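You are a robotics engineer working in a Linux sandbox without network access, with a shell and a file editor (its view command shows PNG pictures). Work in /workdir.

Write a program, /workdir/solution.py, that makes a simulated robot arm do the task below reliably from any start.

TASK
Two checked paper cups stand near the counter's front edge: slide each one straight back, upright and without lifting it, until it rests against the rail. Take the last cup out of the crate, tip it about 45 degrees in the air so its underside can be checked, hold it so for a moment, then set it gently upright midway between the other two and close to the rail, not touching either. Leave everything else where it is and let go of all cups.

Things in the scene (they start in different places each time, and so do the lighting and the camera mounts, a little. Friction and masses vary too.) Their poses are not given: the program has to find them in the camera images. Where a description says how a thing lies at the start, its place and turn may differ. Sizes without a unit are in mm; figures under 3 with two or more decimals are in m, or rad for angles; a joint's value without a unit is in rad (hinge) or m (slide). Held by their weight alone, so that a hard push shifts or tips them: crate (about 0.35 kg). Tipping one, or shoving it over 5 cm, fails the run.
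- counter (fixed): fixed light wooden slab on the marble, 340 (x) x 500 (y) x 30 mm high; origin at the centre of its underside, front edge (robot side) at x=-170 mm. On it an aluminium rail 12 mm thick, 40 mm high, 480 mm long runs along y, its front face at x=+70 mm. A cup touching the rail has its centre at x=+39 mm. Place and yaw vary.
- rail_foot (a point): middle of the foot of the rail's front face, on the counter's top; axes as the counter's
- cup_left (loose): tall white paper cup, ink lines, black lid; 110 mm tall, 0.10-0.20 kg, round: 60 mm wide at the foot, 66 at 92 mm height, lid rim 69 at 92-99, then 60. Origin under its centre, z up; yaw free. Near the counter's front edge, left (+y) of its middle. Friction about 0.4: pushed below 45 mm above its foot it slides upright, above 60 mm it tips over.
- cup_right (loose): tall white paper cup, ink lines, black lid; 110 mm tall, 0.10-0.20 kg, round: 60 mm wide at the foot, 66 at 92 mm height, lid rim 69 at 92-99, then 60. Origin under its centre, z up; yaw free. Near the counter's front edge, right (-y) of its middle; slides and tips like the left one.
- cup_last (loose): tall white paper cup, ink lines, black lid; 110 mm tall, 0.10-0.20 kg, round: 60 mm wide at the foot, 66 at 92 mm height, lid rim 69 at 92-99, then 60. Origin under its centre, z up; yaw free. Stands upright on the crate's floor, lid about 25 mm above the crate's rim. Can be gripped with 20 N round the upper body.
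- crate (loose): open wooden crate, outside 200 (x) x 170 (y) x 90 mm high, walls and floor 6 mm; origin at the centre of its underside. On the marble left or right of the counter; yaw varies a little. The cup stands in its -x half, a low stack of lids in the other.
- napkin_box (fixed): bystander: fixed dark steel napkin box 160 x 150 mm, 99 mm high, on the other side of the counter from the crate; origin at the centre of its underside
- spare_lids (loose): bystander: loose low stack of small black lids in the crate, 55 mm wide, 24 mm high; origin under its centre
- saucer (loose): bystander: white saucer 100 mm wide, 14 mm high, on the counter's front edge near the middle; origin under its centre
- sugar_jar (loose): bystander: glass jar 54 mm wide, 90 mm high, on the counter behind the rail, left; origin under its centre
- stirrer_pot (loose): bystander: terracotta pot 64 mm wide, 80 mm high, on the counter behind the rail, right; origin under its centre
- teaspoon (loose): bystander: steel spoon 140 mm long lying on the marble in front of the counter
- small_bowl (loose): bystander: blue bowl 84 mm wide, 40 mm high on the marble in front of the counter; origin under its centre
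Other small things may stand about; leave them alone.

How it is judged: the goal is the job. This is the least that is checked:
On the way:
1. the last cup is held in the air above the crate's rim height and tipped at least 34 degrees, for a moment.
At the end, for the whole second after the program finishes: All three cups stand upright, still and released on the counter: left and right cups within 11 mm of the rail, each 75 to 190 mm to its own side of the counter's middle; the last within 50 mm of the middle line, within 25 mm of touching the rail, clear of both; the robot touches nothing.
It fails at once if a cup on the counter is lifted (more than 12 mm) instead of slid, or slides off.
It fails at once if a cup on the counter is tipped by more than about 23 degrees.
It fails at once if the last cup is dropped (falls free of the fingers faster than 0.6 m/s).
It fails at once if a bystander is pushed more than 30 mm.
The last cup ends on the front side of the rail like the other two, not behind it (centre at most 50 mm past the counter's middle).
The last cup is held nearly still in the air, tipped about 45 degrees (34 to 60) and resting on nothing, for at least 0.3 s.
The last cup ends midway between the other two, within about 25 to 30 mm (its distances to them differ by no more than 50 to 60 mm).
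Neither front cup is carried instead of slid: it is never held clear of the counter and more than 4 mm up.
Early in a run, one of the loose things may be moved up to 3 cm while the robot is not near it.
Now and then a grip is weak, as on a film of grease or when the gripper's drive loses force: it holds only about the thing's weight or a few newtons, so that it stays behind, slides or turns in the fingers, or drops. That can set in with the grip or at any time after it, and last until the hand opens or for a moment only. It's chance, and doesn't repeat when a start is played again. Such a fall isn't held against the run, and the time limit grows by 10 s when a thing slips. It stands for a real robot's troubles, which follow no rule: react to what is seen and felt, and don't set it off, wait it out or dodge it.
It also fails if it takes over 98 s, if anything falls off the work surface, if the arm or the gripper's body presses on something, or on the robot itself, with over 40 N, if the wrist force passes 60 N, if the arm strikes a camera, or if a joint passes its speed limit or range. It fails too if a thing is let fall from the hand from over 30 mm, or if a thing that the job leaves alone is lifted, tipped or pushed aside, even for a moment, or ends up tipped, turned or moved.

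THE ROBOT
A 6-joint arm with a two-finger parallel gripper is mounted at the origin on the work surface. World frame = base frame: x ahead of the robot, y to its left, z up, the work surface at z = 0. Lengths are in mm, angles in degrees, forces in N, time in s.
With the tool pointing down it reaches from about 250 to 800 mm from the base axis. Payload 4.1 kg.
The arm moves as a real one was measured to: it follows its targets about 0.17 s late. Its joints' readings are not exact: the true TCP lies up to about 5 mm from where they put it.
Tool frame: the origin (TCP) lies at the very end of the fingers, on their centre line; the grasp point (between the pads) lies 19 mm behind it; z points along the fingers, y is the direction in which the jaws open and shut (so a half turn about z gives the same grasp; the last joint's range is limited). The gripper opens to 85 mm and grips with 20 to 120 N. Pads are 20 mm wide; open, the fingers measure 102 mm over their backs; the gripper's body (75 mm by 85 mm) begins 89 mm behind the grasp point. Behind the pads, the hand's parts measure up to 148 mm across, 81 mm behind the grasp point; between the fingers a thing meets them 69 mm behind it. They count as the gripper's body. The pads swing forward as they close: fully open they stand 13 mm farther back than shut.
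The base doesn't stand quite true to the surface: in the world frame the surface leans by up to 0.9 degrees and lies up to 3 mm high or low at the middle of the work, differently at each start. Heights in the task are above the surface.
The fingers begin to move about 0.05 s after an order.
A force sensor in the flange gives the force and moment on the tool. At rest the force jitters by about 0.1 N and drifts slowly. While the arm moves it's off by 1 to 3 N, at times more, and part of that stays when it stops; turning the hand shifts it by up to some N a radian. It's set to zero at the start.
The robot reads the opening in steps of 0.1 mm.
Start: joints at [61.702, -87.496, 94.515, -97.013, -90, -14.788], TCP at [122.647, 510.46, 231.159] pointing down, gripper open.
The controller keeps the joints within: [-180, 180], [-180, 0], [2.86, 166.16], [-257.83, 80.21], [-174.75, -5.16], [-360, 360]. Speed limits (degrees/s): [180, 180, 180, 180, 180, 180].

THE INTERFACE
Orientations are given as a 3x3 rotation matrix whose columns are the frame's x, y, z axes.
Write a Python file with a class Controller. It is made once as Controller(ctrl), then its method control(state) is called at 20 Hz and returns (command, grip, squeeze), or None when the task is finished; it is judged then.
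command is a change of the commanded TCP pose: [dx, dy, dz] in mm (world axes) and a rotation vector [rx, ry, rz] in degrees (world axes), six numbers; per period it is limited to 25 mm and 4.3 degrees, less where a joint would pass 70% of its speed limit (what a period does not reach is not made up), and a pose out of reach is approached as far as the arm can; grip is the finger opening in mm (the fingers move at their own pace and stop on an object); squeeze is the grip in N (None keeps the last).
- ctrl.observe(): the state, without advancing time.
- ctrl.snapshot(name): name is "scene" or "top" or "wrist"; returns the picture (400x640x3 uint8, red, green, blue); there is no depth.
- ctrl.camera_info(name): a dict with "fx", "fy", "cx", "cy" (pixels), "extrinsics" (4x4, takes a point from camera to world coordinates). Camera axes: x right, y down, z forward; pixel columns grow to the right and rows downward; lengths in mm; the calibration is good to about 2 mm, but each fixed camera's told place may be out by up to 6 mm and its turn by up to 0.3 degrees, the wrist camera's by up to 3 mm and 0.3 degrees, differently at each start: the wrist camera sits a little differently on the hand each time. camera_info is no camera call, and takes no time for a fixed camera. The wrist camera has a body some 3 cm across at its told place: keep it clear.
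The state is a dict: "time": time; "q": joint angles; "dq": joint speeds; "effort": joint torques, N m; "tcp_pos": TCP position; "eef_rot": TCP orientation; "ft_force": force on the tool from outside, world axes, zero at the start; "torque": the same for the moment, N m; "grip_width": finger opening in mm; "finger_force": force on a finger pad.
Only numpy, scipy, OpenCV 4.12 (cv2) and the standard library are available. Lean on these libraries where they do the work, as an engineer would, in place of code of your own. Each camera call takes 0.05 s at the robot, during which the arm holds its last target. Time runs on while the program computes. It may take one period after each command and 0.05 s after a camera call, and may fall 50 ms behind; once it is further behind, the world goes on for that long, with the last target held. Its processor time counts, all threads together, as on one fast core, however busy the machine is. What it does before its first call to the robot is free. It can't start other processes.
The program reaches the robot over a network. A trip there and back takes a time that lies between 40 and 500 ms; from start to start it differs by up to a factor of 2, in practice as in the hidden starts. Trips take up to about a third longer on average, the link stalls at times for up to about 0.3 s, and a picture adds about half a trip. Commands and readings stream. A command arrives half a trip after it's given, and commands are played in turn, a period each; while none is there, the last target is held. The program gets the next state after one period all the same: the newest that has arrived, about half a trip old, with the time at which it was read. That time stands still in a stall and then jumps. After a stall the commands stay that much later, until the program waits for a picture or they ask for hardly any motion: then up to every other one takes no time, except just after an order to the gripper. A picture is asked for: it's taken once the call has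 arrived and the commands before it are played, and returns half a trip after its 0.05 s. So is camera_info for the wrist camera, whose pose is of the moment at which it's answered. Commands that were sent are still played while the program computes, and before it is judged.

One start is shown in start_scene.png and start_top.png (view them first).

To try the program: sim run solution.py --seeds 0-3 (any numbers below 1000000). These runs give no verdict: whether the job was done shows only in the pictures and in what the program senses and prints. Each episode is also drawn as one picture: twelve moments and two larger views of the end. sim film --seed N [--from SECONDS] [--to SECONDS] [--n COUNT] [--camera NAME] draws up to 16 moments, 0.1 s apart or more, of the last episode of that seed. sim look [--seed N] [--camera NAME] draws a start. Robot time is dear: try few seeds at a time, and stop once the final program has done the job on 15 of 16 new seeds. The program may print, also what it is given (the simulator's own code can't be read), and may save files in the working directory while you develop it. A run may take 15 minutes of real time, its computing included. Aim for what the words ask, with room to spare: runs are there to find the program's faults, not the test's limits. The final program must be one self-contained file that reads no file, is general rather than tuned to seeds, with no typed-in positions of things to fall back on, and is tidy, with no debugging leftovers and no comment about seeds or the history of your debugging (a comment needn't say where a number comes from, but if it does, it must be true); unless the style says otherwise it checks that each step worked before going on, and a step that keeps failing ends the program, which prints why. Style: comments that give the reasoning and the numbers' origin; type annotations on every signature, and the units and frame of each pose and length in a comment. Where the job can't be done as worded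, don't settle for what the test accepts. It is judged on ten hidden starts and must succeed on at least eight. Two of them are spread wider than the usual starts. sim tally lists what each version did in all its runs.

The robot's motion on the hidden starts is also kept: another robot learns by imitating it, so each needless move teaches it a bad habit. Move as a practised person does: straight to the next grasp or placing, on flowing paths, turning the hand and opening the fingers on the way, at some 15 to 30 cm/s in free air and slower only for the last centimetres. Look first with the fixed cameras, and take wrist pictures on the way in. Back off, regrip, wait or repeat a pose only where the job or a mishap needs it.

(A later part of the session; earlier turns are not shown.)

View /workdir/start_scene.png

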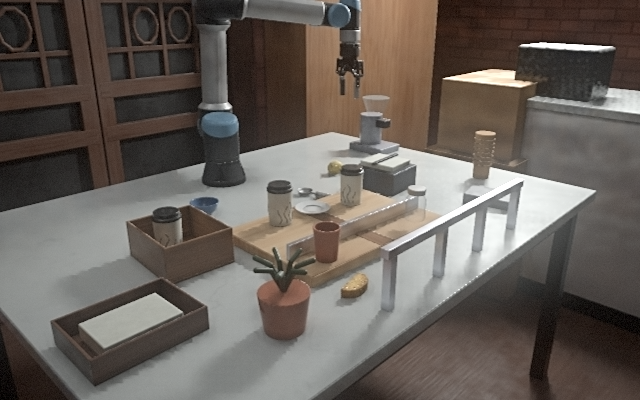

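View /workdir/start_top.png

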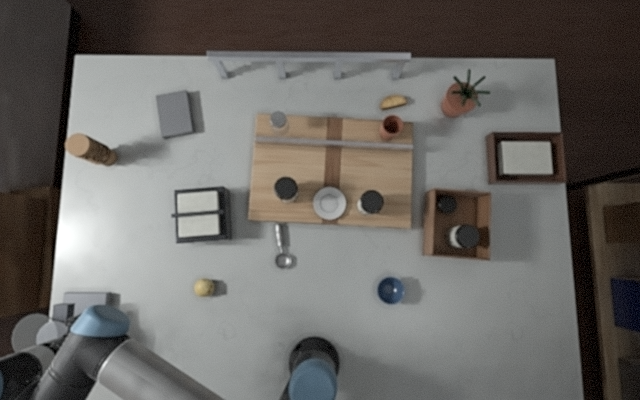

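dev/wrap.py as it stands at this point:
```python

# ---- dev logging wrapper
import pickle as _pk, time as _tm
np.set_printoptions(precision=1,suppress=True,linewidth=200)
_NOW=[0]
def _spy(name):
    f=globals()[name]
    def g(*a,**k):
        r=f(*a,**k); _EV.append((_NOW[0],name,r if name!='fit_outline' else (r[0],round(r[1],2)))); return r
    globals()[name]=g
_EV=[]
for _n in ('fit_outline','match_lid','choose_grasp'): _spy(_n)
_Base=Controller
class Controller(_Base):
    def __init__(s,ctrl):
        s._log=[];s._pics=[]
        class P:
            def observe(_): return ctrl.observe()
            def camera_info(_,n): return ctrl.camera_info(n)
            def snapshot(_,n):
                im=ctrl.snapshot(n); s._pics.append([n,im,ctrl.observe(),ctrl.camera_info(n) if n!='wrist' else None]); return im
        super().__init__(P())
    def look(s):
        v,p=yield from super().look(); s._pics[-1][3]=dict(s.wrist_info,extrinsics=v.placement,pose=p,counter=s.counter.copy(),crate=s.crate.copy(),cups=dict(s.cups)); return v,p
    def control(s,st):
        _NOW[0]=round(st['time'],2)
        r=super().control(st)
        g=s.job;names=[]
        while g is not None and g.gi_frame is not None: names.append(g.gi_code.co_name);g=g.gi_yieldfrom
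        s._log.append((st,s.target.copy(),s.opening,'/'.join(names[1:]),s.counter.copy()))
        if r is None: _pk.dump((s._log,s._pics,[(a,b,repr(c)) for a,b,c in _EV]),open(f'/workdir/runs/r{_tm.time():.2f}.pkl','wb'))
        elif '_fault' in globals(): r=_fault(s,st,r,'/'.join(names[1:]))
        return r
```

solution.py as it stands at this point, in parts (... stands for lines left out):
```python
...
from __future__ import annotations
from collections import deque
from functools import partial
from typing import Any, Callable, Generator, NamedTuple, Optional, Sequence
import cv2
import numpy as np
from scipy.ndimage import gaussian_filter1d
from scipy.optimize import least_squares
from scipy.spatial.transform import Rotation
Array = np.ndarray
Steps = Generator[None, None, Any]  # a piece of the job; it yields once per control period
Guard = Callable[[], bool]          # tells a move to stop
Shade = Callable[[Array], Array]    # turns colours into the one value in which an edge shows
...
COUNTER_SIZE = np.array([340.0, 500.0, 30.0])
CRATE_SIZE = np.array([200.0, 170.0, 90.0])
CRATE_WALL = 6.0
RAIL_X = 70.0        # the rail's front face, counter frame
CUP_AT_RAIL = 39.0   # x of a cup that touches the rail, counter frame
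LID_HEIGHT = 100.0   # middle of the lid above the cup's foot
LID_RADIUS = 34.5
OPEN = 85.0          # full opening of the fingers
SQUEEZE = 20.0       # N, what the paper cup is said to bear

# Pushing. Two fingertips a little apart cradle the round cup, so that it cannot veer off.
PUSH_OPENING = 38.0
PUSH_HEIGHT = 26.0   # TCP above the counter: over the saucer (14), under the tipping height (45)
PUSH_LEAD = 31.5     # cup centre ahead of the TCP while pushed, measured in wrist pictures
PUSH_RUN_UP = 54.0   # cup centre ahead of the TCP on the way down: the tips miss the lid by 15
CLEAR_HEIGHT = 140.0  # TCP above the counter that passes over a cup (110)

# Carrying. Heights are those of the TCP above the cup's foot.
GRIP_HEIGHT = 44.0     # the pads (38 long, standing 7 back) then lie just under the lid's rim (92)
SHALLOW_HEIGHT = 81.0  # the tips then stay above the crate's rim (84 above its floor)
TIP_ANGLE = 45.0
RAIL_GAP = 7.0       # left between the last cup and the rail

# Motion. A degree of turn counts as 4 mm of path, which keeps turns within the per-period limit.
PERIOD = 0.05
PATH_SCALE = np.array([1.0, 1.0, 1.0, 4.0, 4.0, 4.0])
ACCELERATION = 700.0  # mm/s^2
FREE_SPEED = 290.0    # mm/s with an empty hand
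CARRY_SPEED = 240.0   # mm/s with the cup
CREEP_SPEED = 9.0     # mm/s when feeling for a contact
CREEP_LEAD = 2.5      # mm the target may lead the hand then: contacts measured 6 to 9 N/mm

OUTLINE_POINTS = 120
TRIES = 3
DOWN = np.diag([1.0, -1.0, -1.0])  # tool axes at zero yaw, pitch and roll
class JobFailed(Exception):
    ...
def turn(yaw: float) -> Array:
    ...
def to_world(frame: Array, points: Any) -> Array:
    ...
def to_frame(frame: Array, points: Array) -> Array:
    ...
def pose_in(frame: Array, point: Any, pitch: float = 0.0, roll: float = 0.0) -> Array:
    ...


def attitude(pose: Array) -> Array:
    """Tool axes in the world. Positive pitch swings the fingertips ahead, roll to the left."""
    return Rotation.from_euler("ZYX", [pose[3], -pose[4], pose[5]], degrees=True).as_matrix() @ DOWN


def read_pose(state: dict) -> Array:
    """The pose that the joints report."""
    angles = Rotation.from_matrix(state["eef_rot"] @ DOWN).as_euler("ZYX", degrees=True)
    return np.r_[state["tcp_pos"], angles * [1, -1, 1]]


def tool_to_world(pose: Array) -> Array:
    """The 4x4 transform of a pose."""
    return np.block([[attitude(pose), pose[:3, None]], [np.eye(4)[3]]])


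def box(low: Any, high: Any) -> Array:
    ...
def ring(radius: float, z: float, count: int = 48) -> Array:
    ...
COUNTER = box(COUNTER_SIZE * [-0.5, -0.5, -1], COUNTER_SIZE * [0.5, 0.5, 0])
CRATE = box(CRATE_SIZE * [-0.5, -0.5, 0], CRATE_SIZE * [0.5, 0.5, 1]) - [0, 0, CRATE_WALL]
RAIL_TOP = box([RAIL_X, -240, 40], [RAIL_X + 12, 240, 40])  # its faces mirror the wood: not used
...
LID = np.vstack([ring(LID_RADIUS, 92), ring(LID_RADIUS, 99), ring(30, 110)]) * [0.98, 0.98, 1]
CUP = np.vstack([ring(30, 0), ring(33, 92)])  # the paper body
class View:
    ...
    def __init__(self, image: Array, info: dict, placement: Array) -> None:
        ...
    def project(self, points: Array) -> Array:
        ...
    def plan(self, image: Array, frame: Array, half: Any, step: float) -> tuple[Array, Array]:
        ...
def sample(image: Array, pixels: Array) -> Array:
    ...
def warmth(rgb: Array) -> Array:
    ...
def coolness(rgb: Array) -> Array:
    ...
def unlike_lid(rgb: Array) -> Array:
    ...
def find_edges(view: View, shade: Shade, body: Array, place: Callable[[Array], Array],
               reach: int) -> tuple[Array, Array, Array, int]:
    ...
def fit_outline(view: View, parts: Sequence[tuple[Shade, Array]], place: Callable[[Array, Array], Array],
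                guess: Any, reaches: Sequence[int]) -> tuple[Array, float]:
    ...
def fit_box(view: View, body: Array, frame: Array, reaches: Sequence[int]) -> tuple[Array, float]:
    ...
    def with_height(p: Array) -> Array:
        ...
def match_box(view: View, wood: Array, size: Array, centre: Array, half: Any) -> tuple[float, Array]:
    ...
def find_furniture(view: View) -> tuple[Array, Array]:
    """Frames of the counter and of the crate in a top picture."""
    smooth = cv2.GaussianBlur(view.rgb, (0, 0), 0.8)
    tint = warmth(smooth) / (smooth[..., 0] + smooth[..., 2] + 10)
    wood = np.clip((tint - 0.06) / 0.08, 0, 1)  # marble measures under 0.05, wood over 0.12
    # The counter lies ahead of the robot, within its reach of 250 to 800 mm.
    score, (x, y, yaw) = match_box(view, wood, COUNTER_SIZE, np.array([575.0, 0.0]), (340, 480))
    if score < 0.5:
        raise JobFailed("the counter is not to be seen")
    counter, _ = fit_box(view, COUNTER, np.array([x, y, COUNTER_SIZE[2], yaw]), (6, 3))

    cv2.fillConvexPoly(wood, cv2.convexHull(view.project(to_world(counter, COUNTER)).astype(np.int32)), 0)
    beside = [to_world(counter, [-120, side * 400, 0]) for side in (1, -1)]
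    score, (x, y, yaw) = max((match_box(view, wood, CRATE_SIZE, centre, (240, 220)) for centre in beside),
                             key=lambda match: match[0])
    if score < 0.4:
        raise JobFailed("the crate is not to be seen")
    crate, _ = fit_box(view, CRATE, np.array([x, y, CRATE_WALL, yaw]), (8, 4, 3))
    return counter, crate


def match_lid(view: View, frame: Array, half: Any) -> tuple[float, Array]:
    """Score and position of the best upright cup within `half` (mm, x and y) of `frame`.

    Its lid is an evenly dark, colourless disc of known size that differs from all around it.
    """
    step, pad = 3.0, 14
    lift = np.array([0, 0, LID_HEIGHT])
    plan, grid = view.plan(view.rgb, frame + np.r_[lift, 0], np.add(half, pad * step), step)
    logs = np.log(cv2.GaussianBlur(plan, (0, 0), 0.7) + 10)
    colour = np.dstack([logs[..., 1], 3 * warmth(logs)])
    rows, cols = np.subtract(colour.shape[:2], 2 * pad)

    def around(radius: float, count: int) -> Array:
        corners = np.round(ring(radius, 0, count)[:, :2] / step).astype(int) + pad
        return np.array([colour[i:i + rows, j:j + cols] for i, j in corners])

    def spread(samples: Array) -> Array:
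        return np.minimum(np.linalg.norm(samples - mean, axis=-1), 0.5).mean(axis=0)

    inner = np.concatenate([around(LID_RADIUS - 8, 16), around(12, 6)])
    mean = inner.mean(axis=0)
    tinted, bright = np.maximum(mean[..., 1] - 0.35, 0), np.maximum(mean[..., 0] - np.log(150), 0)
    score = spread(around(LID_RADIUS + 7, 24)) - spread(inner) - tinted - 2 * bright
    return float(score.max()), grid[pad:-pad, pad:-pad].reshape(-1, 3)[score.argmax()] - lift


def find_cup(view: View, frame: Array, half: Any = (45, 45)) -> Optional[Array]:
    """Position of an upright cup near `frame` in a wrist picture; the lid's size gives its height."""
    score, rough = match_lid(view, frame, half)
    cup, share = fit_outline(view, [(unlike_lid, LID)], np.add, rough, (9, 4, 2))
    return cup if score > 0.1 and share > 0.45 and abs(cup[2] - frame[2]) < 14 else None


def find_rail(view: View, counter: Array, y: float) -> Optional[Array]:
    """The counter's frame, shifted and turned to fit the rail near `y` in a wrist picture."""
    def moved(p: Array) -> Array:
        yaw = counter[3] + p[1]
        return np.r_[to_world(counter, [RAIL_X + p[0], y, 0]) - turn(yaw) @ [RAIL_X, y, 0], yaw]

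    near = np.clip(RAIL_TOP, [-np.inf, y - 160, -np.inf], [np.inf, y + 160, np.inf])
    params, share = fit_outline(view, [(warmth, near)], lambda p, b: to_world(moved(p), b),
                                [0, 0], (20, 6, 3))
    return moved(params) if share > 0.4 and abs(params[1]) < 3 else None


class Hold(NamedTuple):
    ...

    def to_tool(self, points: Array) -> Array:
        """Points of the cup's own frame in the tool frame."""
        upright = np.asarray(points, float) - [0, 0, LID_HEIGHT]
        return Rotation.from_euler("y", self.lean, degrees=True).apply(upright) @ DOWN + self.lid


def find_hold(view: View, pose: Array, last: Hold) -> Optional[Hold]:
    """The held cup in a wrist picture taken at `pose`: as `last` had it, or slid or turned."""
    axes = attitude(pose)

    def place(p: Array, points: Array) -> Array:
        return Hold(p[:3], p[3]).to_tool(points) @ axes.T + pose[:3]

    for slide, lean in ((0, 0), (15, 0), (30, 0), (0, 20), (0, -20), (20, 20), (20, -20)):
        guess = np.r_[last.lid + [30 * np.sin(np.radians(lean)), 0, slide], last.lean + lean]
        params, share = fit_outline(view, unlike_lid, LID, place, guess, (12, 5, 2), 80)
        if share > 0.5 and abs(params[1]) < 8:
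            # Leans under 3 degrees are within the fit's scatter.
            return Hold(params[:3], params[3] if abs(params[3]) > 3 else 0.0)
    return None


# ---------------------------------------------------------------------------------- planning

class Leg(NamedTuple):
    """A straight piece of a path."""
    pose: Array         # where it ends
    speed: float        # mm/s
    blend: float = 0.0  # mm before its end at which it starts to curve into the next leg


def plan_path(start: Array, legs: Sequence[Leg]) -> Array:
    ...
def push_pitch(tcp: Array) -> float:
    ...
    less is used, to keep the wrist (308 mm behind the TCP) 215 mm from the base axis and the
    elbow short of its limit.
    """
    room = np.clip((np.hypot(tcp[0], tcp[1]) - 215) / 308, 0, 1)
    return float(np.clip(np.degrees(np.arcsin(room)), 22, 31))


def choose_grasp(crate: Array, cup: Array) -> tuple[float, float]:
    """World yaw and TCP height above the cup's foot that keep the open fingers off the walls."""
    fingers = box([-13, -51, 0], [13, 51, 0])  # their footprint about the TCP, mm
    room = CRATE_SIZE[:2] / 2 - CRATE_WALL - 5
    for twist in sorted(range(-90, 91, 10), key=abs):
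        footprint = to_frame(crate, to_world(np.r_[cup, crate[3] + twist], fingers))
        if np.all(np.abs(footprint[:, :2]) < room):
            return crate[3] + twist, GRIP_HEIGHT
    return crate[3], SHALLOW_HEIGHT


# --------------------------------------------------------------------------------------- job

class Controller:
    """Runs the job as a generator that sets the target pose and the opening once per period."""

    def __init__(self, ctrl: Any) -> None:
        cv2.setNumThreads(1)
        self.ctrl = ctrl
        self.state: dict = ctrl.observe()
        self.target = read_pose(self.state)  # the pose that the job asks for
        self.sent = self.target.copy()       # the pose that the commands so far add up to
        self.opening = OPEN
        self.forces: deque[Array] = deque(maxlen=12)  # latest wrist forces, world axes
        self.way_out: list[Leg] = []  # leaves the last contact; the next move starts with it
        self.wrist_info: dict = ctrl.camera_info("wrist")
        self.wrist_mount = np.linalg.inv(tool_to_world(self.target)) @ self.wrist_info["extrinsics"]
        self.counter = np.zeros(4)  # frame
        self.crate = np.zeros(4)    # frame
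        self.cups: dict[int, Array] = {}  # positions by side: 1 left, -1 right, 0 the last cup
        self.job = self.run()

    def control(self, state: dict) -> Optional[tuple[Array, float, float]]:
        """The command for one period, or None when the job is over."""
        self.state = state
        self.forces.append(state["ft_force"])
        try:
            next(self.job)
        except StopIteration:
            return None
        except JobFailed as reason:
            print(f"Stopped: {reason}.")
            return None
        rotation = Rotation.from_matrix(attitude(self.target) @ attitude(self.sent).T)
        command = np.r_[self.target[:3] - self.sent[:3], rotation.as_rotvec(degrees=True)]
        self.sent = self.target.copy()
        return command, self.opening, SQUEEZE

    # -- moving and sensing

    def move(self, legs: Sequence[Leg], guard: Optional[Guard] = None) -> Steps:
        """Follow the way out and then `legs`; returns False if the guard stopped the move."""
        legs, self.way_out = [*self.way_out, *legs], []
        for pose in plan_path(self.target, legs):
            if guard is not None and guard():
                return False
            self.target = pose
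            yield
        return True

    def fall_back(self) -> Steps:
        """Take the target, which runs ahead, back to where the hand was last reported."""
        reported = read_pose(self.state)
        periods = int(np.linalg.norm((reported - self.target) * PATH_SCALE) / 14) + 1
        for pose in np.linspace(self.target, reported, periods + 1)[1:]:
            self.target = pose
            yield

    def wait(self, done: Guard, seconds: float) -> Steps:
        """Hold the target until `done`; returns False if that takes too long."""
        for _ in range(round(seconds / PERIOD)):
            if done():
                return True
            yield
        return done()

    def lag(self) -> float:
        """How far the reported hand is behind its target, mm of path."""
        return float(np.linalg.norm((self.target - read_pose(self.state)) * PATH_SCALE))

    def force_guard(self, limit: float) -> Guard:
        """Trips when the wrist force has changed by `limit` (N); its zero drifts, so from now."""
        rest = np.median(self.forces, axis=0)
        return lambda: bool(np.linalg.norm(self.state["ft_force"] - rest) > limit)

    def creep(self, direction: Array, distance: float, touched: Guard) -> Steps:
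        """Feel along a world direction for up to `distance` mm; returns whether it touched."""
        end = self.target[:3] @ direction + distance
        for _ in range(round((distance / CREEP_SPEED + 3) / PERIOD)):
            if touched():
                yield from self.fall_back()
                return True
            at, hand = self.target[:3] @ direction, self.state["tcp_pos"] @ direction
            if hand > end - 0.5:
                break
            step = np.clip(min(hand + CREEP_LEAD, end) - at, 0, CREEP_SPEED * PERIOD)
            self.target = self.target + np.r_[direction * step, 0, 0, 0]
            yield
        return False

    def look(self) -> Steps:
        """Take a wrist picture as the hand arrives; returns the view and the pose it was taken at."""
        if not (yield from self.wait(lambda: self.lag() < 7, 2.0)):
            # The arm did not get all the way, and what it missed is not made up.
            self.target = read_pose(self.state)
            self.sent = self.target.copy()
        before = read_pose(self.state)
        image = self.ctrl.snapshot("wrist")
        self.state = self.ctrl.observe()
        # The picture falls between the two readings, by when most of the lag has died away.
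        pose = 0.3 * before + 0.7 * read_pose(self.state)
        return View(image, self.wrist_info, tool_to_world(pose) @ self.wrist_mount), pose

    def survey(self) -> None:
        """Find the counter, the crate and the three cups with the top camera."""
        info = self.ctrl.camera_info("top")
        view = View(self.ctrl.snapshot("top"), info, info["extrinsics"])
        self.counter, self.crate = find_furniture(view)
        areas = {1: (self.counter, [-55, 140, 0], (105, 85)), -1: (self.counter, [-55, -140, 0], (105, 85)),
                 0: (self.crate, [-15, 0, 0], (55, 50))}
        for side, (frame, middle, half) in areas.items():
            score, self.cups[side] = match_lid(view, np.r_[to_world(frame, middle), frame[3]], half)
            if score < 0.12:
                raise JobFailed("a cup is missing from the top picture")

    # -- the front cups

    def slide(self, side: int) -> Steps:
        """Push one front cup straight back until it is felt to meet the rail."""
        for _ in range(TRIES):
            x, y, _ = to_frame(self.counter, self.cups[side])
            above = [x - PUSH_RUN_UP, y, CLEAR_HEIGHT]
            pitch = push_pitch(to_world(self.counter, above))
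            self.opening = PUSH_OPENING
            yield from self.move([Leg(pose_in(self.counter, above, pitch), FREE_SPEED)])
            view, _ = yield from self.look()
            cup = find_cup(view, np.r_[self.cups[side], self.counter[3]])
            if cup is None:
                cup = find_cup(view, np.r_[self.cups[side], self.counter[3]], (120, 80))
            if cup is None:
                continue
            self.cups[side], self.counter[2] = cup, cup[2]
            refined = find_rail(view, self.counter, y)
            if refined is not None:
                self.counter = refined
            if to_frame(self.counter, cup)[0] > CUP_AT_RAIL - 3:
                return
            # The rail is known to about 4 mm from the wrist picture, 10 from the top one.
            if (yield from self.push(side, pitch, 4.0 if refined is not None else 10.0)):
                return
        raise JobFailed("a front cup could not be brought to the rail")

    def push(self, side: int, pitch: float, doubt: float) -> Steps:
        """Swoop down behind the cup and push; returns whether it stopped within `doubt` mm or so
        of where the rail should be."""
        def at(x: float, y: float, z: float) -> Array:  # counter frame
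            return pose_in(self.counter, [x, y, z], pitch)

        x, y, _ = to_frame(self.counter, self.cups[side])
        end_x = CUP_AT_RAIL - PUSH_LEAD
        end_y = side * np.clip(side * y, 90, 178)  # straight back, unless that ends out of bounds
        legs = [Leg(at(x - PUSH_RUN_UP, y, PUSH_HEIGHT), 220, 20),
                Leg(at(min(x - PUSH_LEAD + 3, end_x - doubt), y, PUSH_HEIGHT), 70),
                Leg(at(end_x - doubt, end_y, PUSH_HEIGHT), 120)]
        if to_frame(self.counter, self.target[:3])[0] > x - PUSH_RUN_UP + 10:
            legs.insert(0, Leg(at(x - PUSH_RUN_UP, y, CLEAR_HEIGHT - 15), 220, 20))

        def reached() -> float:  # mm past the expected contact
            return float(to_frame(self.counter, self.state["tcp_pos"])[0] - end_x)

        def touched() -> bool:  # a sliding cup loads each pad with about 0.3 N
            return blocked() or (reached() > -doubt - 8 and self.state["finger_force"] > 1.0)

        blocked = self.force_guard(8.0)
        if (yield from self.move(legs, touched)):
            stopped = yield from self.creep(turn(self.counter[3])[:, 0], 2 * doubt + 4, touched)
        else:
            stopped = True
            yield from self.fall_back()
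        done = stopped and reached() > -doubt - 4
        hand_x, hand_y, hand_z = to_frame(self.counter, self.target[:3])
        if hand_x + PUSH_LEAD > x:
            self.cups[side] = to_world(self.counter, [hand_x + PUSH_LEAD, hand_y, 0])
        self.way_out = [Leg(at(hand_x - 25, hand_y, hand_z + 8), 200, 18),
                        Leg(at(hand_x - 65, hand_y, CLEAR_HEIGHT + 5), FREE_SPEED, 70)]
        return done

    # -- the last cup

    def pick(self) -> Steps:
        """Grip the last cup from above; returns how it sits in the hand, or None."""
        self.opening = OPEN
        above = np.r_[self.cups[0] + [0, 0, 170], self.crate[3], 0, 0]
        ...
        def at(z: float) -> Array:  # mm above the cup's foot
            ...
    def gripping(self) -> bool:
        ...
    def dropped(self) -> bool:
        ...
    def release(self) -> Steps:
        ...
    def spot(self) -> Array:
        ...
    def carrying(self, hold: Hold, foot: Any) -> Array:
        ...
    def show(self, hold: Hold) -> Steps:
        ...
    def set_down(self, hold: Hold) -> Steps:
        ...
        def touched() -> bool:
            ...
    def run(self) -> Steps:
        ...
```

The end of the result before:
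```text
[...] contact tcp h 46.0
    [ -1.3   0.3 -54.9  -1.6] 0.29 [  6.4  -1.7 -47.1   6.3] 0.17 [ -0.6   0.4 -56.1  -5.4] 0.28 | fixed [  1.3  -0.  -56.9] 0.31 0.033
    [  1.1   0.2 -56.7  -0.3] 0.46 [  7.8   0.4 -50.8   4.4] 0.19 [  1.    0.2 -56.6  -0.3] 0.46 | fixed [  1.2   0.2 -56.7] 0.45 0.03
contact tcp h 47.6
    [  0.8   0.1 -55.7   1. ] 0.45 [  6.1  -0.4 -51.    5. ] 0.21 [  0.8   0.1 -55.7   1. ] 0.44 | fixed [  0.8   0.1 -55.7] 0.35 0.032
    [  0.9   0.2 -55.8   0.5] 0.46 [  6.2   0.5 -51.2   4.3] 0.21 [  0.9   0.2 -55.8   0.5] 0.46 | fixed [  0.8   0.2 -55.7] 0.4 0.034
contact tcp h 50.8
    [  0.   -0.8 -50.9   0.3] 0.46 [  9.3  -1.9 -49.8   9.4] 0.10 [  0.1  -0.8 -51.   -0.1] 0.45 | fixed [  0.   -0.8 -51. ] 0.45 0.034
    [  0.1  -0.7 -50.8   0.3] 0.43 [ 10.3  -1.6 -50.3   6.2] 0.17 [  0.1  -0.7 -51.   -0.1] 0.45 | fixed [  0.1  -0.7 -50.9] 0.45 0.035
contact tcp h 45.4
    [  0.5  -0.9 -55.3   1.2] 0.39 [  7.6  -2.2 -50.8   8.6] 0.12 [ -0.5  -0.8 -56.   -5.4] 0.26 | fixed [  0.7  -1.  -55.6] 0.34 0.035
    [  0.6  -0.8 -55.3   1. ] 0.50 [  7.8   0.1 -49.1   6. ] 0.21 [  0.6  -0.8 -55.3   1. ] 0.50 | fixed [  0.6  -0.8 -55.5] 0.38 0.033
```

```bash
cd /workdir; python3 - <<'E'
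s=open('solution.py').read()
def sub(a,b,new):
    global s
    i=s.index(a);j=s.index(b,i) if b else len(s);s=s[:i]+new+s[j:]
def rep(a,b):
    global s
    assert s.count(a)==1,a
    s=s.replace(a,b)
sub('# Carrying.','# Motion.','''# Carrying. Heights are those of the TCP above the cup's foot.
GRIP_HEIGHT = 46.0     # deep enough that a slipping cup stays some 40 mm between the pads
SHALLOW_HEIGHT = 81.0  # the tips then stay above the crate's rim (84 above its floor)
TIP_ANGLE = 45.0
RAIL_GAP = 7.0         # left between the last cup and the rail
LYING_SLOPE = 2.8      # degrees; a lying cup rests on foot and rim: atan((34.5 - 30) / 92)
LYING_PITCH = -20.0    # gripped so, a lying cup is upright before the hand is level with the counter

''')
rep('SQUEEZE = 20.0       # N, what the paper cup is said to bear\n','SQUEEZE = 20.0       # N, the grip that the task gives for the cup\n')
sub('def read_pose(','def tool_to_world','''def read_pose(state: dict, near_yaw: float = 0.0) -> Array:
    """The pose that the joints report, with its yaw within half a turn of `near_yaw`."""
    yaw, pitch, roll = Rotation.from_matrix(state["eef_rot"] @ DOWN).as_euler("ZYX", degrees=True)
    return np.r_[state["tcp_pos"], near_yaw + (yaw - near_yaw + 180) % 360 - 180, -pitch, roll]


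''')
sub('    wood = np.clip((tint','    # The counter lies','''    # Most of the picture's middle is marble, which shows the colour of the light.
    marble = np.median(tint[80:-80, 80:-80])
    wood = np.clip((tint - marble - 0.05) / 0.07, 0, 1)
''')
sub('def match_lid(','    step, pad','''def match_lid(view: View, frame: Array, half: Any) -> Array:
    """Position of the likeliest upright cup within `half` (mm, x and y) of `frame`.

    Its lid is an evenly dark, colourless disc of known size that differs from all around it.
    """
''')
rep('return float(score.max()), grid[pad','return grid[pad')
sub('def find_cup(','def find_rail','''def find_cup(view: View, frame: Array, halves: Sequence[Any] = ((45, 45),)) -> Optional[Array]:
    """Position of an upright cup in a wrist picture, sought in areas of growing size about `frame`.

    The lid's apparent size gives the height, which also rules out the smaller spare lids.
    """
    for half in halves:
        for rough in (match_lid(view, frame, half), frame[:3]):
            cup, share = fit_outline(view, [(unlike_lid, LID)], np.add, rough, (9, 4, 2))
            if share > 0.45 and abs(cup[2] - frame[2]) < 14:
                return cup
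    return None


def find_lying_cup(view: View, frame: Array) -> Optional[Array]:
    """A cup on its side near `frame`, which is on the surface it lies on, in a wrist picture.

    Returns a frame in the middle of its lid whose x axis runs from foot to lid.
    """
    def place(p: Array, points: Array) -> Array:
        lay = Rotation.from_euler("y", 90 - LYING_SLOPE, degrees=True)
        return to_world(np.r_[p[:2], frame[2] + LID_RADIUS, p[2]], lay.apply(points - [0, 0, LID_HEIGHT]))

    plan, grid = view.plan(unlike_lid(view.rgb), frame + [0, 0, LID_RADIUS, 0], (60, 60), 2.0)
    blurred = cv2.GaussianBlur(plan, (0, 0), 2.0)
    rough = grid[blurred < 0.7 * blurred.min() + 0.3 * np.median(blurred)].mean(axis=0)
    fits = [fit_outline(view, [(unlike_lid, LID)], place, np.r_[rough[:2], yaw], (14, 6, 2))
            for yaw in range(-180, 180, 30)]
    params, share = max(fits, key=lambda fit: fit[1])
    yaw = (params[2] + 180) % 360 - 180
    return np.r_[params[:2], frame[2] + LID_RADIUS, yaw] if share > 0.45 else None


''')
sub('def find_hold(','# ----','''def find_hold(view: View, pose: Array, last: Hold) -> Optional[Hold]:
    """The held cup in a wrist picture taken at `pose`: as `last` had it, or slid down the pads."""
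    axes = attitude(pose)

    def place(p: Array, points: Array) -> Array:
        return Hold(p[:3], p[3]).to_tool(points) @ axes.T + pose[:3]

    # The hand hides much of the lid, so the body is fitted too. In trials true fits matched
    # 0.28 to 0.55 of the outline, far-off ones about 0.2; the search ends at a clear match.
    best, best_share = None, 0.26
    for slide in (0, 6, -6, 12, 19, 26, 33, 40):
        guess = np.r_[last.lid + [0, 0, slide], last.lean]
        params, share = fit_outline(view, [(unlike_lid, LID), (warmth, CUP)], place, guess, (8, 4, 2))
        if share > best_share:
            best, best_share = Hold(params[:3], params[3]), share
        if share > 0.35:
            break
    return best


''')
sub('def choose_grasp(','# ----','')
sub('    def __init__(self, ctrl','    def control(','''    def __init__(self, ctrl: Any) -> None:
        cv2.setNumThreads(1)
        self.ctrl = ctrl
        self.state: dict = ctrl.observe()
        self.home = read_pose(self.state)  # the start pose, clear of the top camera's view
        self.target = self.home.copy()     # the pose that the job asks for
        self.sent = self.home.copy()       # the pose that the commands so far add up to
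        self.opening = OPEN
        self.forces: deque[Array] = deque(maxlen=8)  # latest wrist forces, world axes
        self.way_out: list[Leg] = []  # leaves the last contact; the next move starts with it
        self.wrist_info: dict = ctrl.camera_info("wrist")
        # Takes wrist camera points to the tool frame, mm.
        self.wrist_mount = np.linalg.inv(tool_to_world(self.home)) @ self.wrist_info["extrinsics"]

        self.first_view = self.top_view()
        self.counter = np.zeros(4)  # frame
        self.crate = np.zeros(4)    # frame
        self.cups: dict[int, Array] = {}  # positions by side: 1 left, -1 right, 0 the last cup
        self.hold = Hold(np.zeros(3), 0.0)
        self.job = self.run()

''')
rep('''        reported = read_pose(self.state)
        periods = int(np.linalg.norm((reported - self.target) * PATH_SCALE) / 14) + 1
        for pose in np.linspace(self.target, reported, periods + 1)[1:]:''','''        periods = int(self.lag() / (FREE_SPEED * PERIOD)) + 1
        for pose in np.linspace(self.target, self.reported(), periods + 1)[1:]:''')
sub('    def lag(','    def force_guard','''    def reported(self) -> Array:
        """The hand's pose in the latest state."""
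        return read_pose(self.state, self.target[3])

    def lag(self) -> float:
        """How far the reported hand is behind its target, mm of path."""
        return float(np.linalg.norm((self.target - self.reported()) * PATH_SCALE))

''')
rep('''            self.target = read_pose(self.state)
            self.sent = self.target.copy()
        before = read_pose(self.state)''','''            self.target = self.reported()
            self.sent = self.target.copy()
        before = self.reported()''')
rep('0.7 * read_pose(self.state)','0.7 * self.reported()')
sub('    def survey(','    def push(','''    def top_view(self) -> View:
        """A picture from the top camera."""
        info = self.ctrl.camera_info("top")
        return View(self.ctrl.snapshot("top"), info, info["extrinsics"])

    def survey(self) -> None:
        """Find the counter, the crate and the three cups in the first top picture."""
        self.counter, self.crate = find_furniture(self.first_view)
        # Each front cup is sought in its own half, in front of the rail; the last within the walls.
        for side in (1, -1):
            middle = to_world(self.counter, [-55, side * 140, 0])
            self.cups[side] = match_lid(self.first_view, np.r_[middle, self.counter[3]], (105, 85))
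        middle = to_world(self.crate, [-20, 0, 0])
        self.cups[0] = match_lid(self.first_view, np.r_[middle, self.crate[3]], (50, 50))

    # -- the front cups

    def slide(self, side: int) -> Steps:
        """Push one front cup straight back until it is felt, or seen, to be against the rail."""
        misses = 0
        for _ in range(TRIES):
            x, y, _ = to_frame(self.counter, self.cups[side])
            above = [x - PUSH_RUN_UP, y, CLEAR_HEIGHT + 40 * misses]  # a miss calls for a wider view
            pitch = push_pitch(to_world(self.counter, above))
            self.opening = PUSH_OPENING
            yield from self.move([Leg(pose_in(self.counter, above, pitch), FREE_SPEED)])
            view, _ = yield from self.look()
            cup = find_cup(view, np.r_[self.cups[side], self.counter[3]], ((45, 45), (120, 70)))
            if cup is None:
                misses += 1
                continue
            self.cups[side], self.counter[2] = cup, cup[2]
            rail_seen = self.see_rail(view, y)
            if rail_seen and self.at_rail(side):
                return
            # The rail is known to about 4 mm from the wrist picture, 10 from the top one.
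            if (yield from self.push(side, pitch, 4.0 if rail_seen else 10.0)):
                return
        raise JobFailed(f"the {'left' if side > 0 else 'right'} cup could not be brought to the rail")

    def see_rail(self, view: View, y: float) -> bool:
        """Correct the counter's frame by the rail near `y` (counter frame), if it shows."""
        refined = find_rail(view, self.counter, y)
        if refined is not None:
            self.counter = refined
        return refined is not None

    def at_rail(self, side: int) -> bool:
        """Whether a front cup, as last seen, stands against the rail; pictures scatter by 1 to 2 mm."""
        return bool(to_frame(self.counter, self.cups[side])[0] > CUP_AT_RAIL - 4)

''')
sub('    # -- the last cup',None,'''    # -- gripping the last cup

    def gripping(self) -> bool:
        """Whether the fingers press firmly on something as wide as the cup (60 to 69 mm)."""
        return 57 < self.state["grip_width"] < 73 and self.state["finger_force"] > SQUEEZE / 2

    def dropped(self) -> bool:
        """Whether the fingers have closed on nothing."""
        return self.state["grip_width"] < 57

    def in_crate(self, point: Array) -> bool:
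        """Whether a world point lies over the crate."""
        return bool(np.all(np.abs(to_frame(self.crate, point)[:2]) < CRATE_SIZE[:2] / 2))

    def fingers_fit(self, frame: Array) -> bool:
        """Whether the open fingers, with the TCP at `frame`, miss the crate's walls, the rail and
        the front cups by 4 mm."""
        tips = to_world(frame, [[x, y, 0] for x in (-13, 13) for y in (-51, -42, 42, 51)])
        past_wall = (np.abs(to_frame(self.crate, tips)[:, :2]) - CRATE_SIZE[:2] / 2).max(axis=1)
        x, y, z = to_frame(self.counter, tips).T
        on_rail = (np.abs(x - RAIL_X - 6) < 10) & (np.abs(y) < 244) & (z < 40)
        to_cups = [np.linalg.norm((tips - self.cups[side])[:, :2], axis=1) for side in (1, -1)]
        return not (np.any((past_wall > -CRATE_WALL - 4) & (past_wall < 4)) or on_rail.any()
                    or np.min(to_cups) < LID_RADIUS + 4)

    def pick(self) -> Steps:
        """Look at the last cup where it is thought to stand and grip it.

        Returns whether it is in the hand, or None if it does not stand there.
        """
        self.opening = OPEN
        frame = np.r_[self.cups[0], (self.crate if self.in_crate(self.cups[0]) else self.counter)[3]]
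        over_cups = max(frame[2] + 170, self.counter[2] + CLEAR_HEIGHT)
        yield from self.move([Leg(np.r_[frame[:2], over_cups, frame[3], 0, 0], FREE_SPEED)])
        view, _ = yield from self.look()
        cup = find_cup(view, frame, ((45, 45), (75, 60)))
        if cup is None or min(np.linalg.norm(cup - self.cups[side]) for side in (1, -1)) < LID_RADIUS:
            return None
        if self.in_crate(self.cups[0]):
            # If the cup is not where it was, the crate may or may not have moved with it.
            guesses = [np.r_[self.crate[:2] + shift, cup[2], self.crate[3]]
                       for shift in (np.zeros(2), (cup - self.cups[0])[:2])]
            self.crate, _ = max((fit_box(view, CRATE, guess, (14, 5, 2)) for guess in guesses),
                                key=lambda fit: fit[1])
        self.cups[0] = cup
        yaw, height = frame[3], SHALLOW_HEIGHT
        for twist in sorted(range(-90, 91, 10), key=abs):
            if self.fingers_fit(np.r_[cup + [0, 0, GRIP_HEIGHT], frame[3] + twist]):
                yaw, height = frame[3] + twist, GRIP_HEIGHT
                break
        self.hold = Hold(np.array([0, 0, height - LID_HEIGHT]), 0.0)
        return (yield from self.grip(np.r_[cup + [0, 0, height], yaw, 0, 0], 125 - height))

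    def grip(self, pose: Array, run_in: float) -> Steps:
        """Come down the last `run_in` mm to `pose` and close; returns whether the grip is firm."""
        above = Leg(pose + [0, 0, run_in, 0, 0, 0], 200, 20)
        legs = [above, Leg(pose, 120)]
        if np.abs(pose - self.target)[3:].max() > 15:  # turning the hand would trip the force guard
            yield from self.move([above._replace(pose=np.r_[pose[:2], self.target[2], pose[3:]])])
            yield from self.wait(lambda: self.lag() < 1, 2.0)
        blocked = self.force_guard(9.0)
        yield from self.move(legs, blocked)
        yield from self.wait(lambda: blocked() or self.lag() < 3, 2.0)
        if not blocked():
            self.opening = 0.0
            yield from self.wait(lambda: self.gripping() or self.dropped(), 1.0)
            if self.gripping():
                return True
        yield from self.fall_back()
        yield from self.release()
        return False

    def release(self) -> Steps:
        """Open the fingers and plan to leave upwards, clear of every cup."""
        self.opening = OPEN
        if not (yield from self.wait(lambda: self.state["grip_width"] > 70, 2.0)):
            raise JobFailed("the fingers do not open")
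        clear = self.target.copy()
        clear[2] = max(clear[2], self.counter[2] + CLEAR_HEIGHT)
        self.way_out = [Leg(clear, 200, 20)]
        if self.target[4] > 20:  # a steeply pitched hand backs off the cup first
            back = np.r_[-60 * attitude(self.target)[:, 2], 0, 0, 0]
            self.way_out = [Leg(self.target + back, 150, 15), Leg(clear + back, 200, 20)]

    def pick_fallen(self) -> Steps:
        """Find a lost cup as the new dark spot in the top picture; returns whether it is gripped."""
        self.opening = OPEN
        yield from self.move([Leg(self.home, FREE_SPEED)])
        yield from self.wait(lambda: self.lag() < 7, 2.0)
        view = self.top_view()
        before, now = (np.log(np.maximum(cv2.GaussianBlur(unlike_lid(v.rgb), (0, 0), 2.0), 0) + 20)
                       for v in (self.first_view, view))
        darker = before - now
        for side in (1, -1):
            outline = view.project(np.vstack([LID, CUP]) * [1.4, 1.4, 1] + self.cups[side])
            cv2.fillConvexPoly(darker, cv2.convexHull(outline.astype(np.int32)), 0)
        plan, grid = view.plan(darker, np.array([520, 0, COUNTER_SIZE[2] + LID_RADIUS, 0]), (270, 620), 4.0)
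        spot = grid.reshape(-1, 3)[plan.argmax()]
        on_counter = np.all(np.abs(to_frame(self.counter, spot)[:2]) < COUNTER_SIZE[:2] / 2)
        spot[2] = (self.counter[2] if on_counter else self.crate[2] if self.in_crate(spot)
                   else self.counter[2] - COUNTER_SIZE[2])
        print(f"The last cup has fallen near x = {spot[0]:.0f}, y = {spot[1]:.0f}.")

        frame = np.r_[spot, self.counter[3]]
        yield from self.move([Leg(pose_in(frame, [-45, 0, 180]), FREE_SPEED)])
        view, _ = yield from self.look()
        standing = find_cup(view, frame, ((70, 70),))
        if standing is not None:
            self.cups[0] = standing
            return bool((yield from self.pick()))
        lid = find_lying_cup(view, frame)
        if lid is None:
            return False
        # Grip it 40 mm from the lid, just above its middle, the tips 14 mm off the surface.
        pose = pose_in(lid, [-40 - 8, 0, 12 - LID_RADIUS], LYING_PITCH)
        if not self.fingers_fit(pose[:4]):
            raise JobFailed("the fallen cup lies where the fingers cannot get round it")
        self.cups[0] = np.r_[pose[:2], spot[2]]
        self.hold = Hold((lid[:3] - pose[:3]) @ attitude(pose), 90 - LYING_SLOPE + LYING_PITCH)
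        return (yield from self.grip(pose, 80))

    # -- carrying the last cup

    def spot(self) -> Array:
        """Where the last cup belongs, counter frame."""
        middle = to_frame(self.counter, (self.cups[1] + self.cups[-1]) / 2)[1]
        return np.array([CUP_AT_RAIL - RAIL_GAP, np.clip(middle, -40, 40), 0.0])

    def carrying(self, foot: Any) -> Array:
        """The pose that has the held cup upright with its foot at `foot` (counter frame)."""
        pose = pose_in(self.counter, foot, self.hold.lean)
        pose[:3] -= attitude(pose) @ self.hold.to_tool(np.zeros(3))
        return pose

    def show(self) -> Steps:
        """Lift the cup and hold it tipped on the way to its place; returns whether that was done."""
        start = self.target
        x, y, _ = to_frame(self.counter, self.cups[0])
        from_crate = self.in_crate(self.cups[0])
        # The foot clears the crate's rim or, from anywhere else, the other cups.
        foot_z = CRATE_SIZE[2] + 45 if from_crate else self.counter[2] + CLEAR_HEIGHT
        lifted = np.r_[start[:2], foot_z + np.linalg.norm(self.hold.to_tool(np.zeros(3))), start[3:]]
        tipped = pose_in(self.counter, [-95, (y + self.spot()[1]) / 2, lifted[2] - self.counter[2]])
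        if self.hold.lean > TIP_ANGLE:  # picked up lying: it passes that angle on its way upright
            tipped[4] = self.hold.lean - TIP_ANGLE
        else:
            # Rolled, the cup lies on one pad instead of twisting between the two, and its
            # underside faces right, where the scene camera is.
            tipped[5] = -TIP_ANGLE

        def failing() -> bool:
            return not self.gripping()

        if not (yield from self.move([Leg(lifted, 180, 35), Leg(tipped, CARRY_SPEED)], failing)):
            print("The grip gave way while lifting.")
            if not self.dropped() and np.linalg.norm((self.reported() - start)[:2]) < 3:
                # Still over its old place: stand it there again for a fresh grip.
                yield from self.move([Leg(np.r_[start[:2], self.target[2:]], 180, 10), Leg(start, 120)],
                                     self.dropped)
                yield from self.wait(lambda: self.dropped() or self.lag() < 3, 2.0)
                yield from self.release()
            return False
        view, pose = yield from self.look()
        self.hold = find_hold(view, pose, self.hold) or self.hold
        yield from self.wait(failing, 0.3)  # with the picture, over half a second at rest
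        upward = attitude(pose) @ (self.hold.to_tool([0, 0, 1]) - self.hold.to_tool([0, 0, 0]))
        return not self.dropped() and abs(np.degrees(np.arccos(upward[2])) - TIP_ANGLE) < 8

    def set_down(self) -> Steps:
        """Bring the cup in between the other two from the front and lower it until it stands."""
        spot = self.spot()
        legs = [Leg(self.carrying([-60, spot[1], 65]), CARRY_SPEED, 50),
                Leg(self.carrying(spot + [-18, 0, 32]), 180)]
        if self.target[2] > legs[0].pose[2] + 50 and to_frame(self.counter, self.target[:3])[0] > -40:
            # From over the row of cups, come forward before coming down.
            legs.insert(0, Leg(np.r_[legs[0].pose[:2], self.target[2], legs[0].pose[3:]], CARRY_SPEED, 30))
        if not (yield from self.move(legs, self.dropped)):
            return
        self.cups[0] = to_world(self.counter, spot)
        view, pose = yield from self.look()
        seen = find_hold(view, pose, self.hold)
        self.hold = seen or self.hold
        self.see_rail(view, spot[1])
        spot = self.spot()
        rest = np.median(self.forces, axis=0)[2]

        def landed() -> bool:  # the cup's weight is under 2 N, the sensor's error in motion about as much
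            return self.dropped() or self.state["ft_force"][2] - rest > 3.5

        # Seen in the hand, the cup's height is known to 3 mm; if not, feel all the way down.
        doubt = 5.0 if seen else 28.0
        legs = [Leg(self.carrying(spot + [0, 0, max(doubt, 18)]), 90, 10),
                Leg(self.carrying(spot + [0, 0, doubt]), 50)]
        blocked = self.force_guard(7.0)
        if (yield from self.move(legs, lambda: self.dropped() or blocked())):
            yield from self.creep(np.array([0, 0, -1.0]), doubt + 6, landed)
        else:
            yield from self.fall_back()
        yield from self.release()

    def inspect(self) -> Steps:
        """Look at the row from above; returns the sides of the cups that are not seen in place."""
        yield from self.move([Leg(pose_in(self.counter, self.spot() + [0, 0, 175]), FREE_SPEED)])
        view, _ = yield from self.look()
        seen = {side: find_cup(view, np.r_[self.cups[side], self.counter[3]]) for side in (1, -1, 0)}
        self.cups.update({side: cup for side, cup in seen.items() if cup is not None})
        self.see_rail(view, 0.0)
        amiss = [side for side in (1, -1) if seen[side] is None or not self.at_rail(side)]
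        off = np.abs(to_frame(self.counter, self.cups[0]) - self.spot())
        return amiss + ([0] if seen[0] is None or off[0] > 11 or off[1] > 15 else [])

    def serve_last(self) -> Steps:
        """Show the last cup's underside and stand it in the row, starting over after a mishap."""
        shown = False
        for _ in range(TRIES + 2):
            held = yield from self.pick()
            if held is None:
                held = yield from self.pick_fallen()
            if not held:
                continue
            shown = shown or (yield from self.show())
            if self.opening == OPEN:
                continue
            if not self.dropped():
                yield from self.set_down()
            if self.opening != OPEN:
                print("The last cup slipped out of the fingers.")
                yield from self.release()
            elif shown:
                amiss = yield from self.inspect()
                for side in filter(None, amiss):
                    yield from self.slide(side)
                if 0 not in amiss:
                    return
        raise JobFailed("the last cup could not be shown and put in its place")

    def run(self) -> Steps:
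        """The whole job."""
        self.survey()
        # Ending with the cup beside the crate shortens the way there.
        crate_side = 1 if to_frame(self.counter, self.crate[:3])[1] > 0 else -1
        for side in (-crate_side, crate_side):
            yield from self.slide(side)
        self.counter[2] = (self.cups[1][2] + self.cups[-1][2]) / 2  # the surface leans a little
        yield from self.serve_last()
        print("Done: three cups stand along the rail.")
''')
open('solution.py','w').write(s)
E
sed -i "s/,'match_lid','choose_grasp'/,'find_hold','find_lying_cup'/" dev/wrap.py
cat >> dev/wrap.py <<'E'
    def inspect(s):
        r=yield from super().inspect(); print('row',[to_frame(s.counter,s.cups[k]) for k in (1,0,-1)],r); return r
E
grep -n "shown = shown" solution.py
```

```text
853:            shown = shown or (yield from self.show())
```

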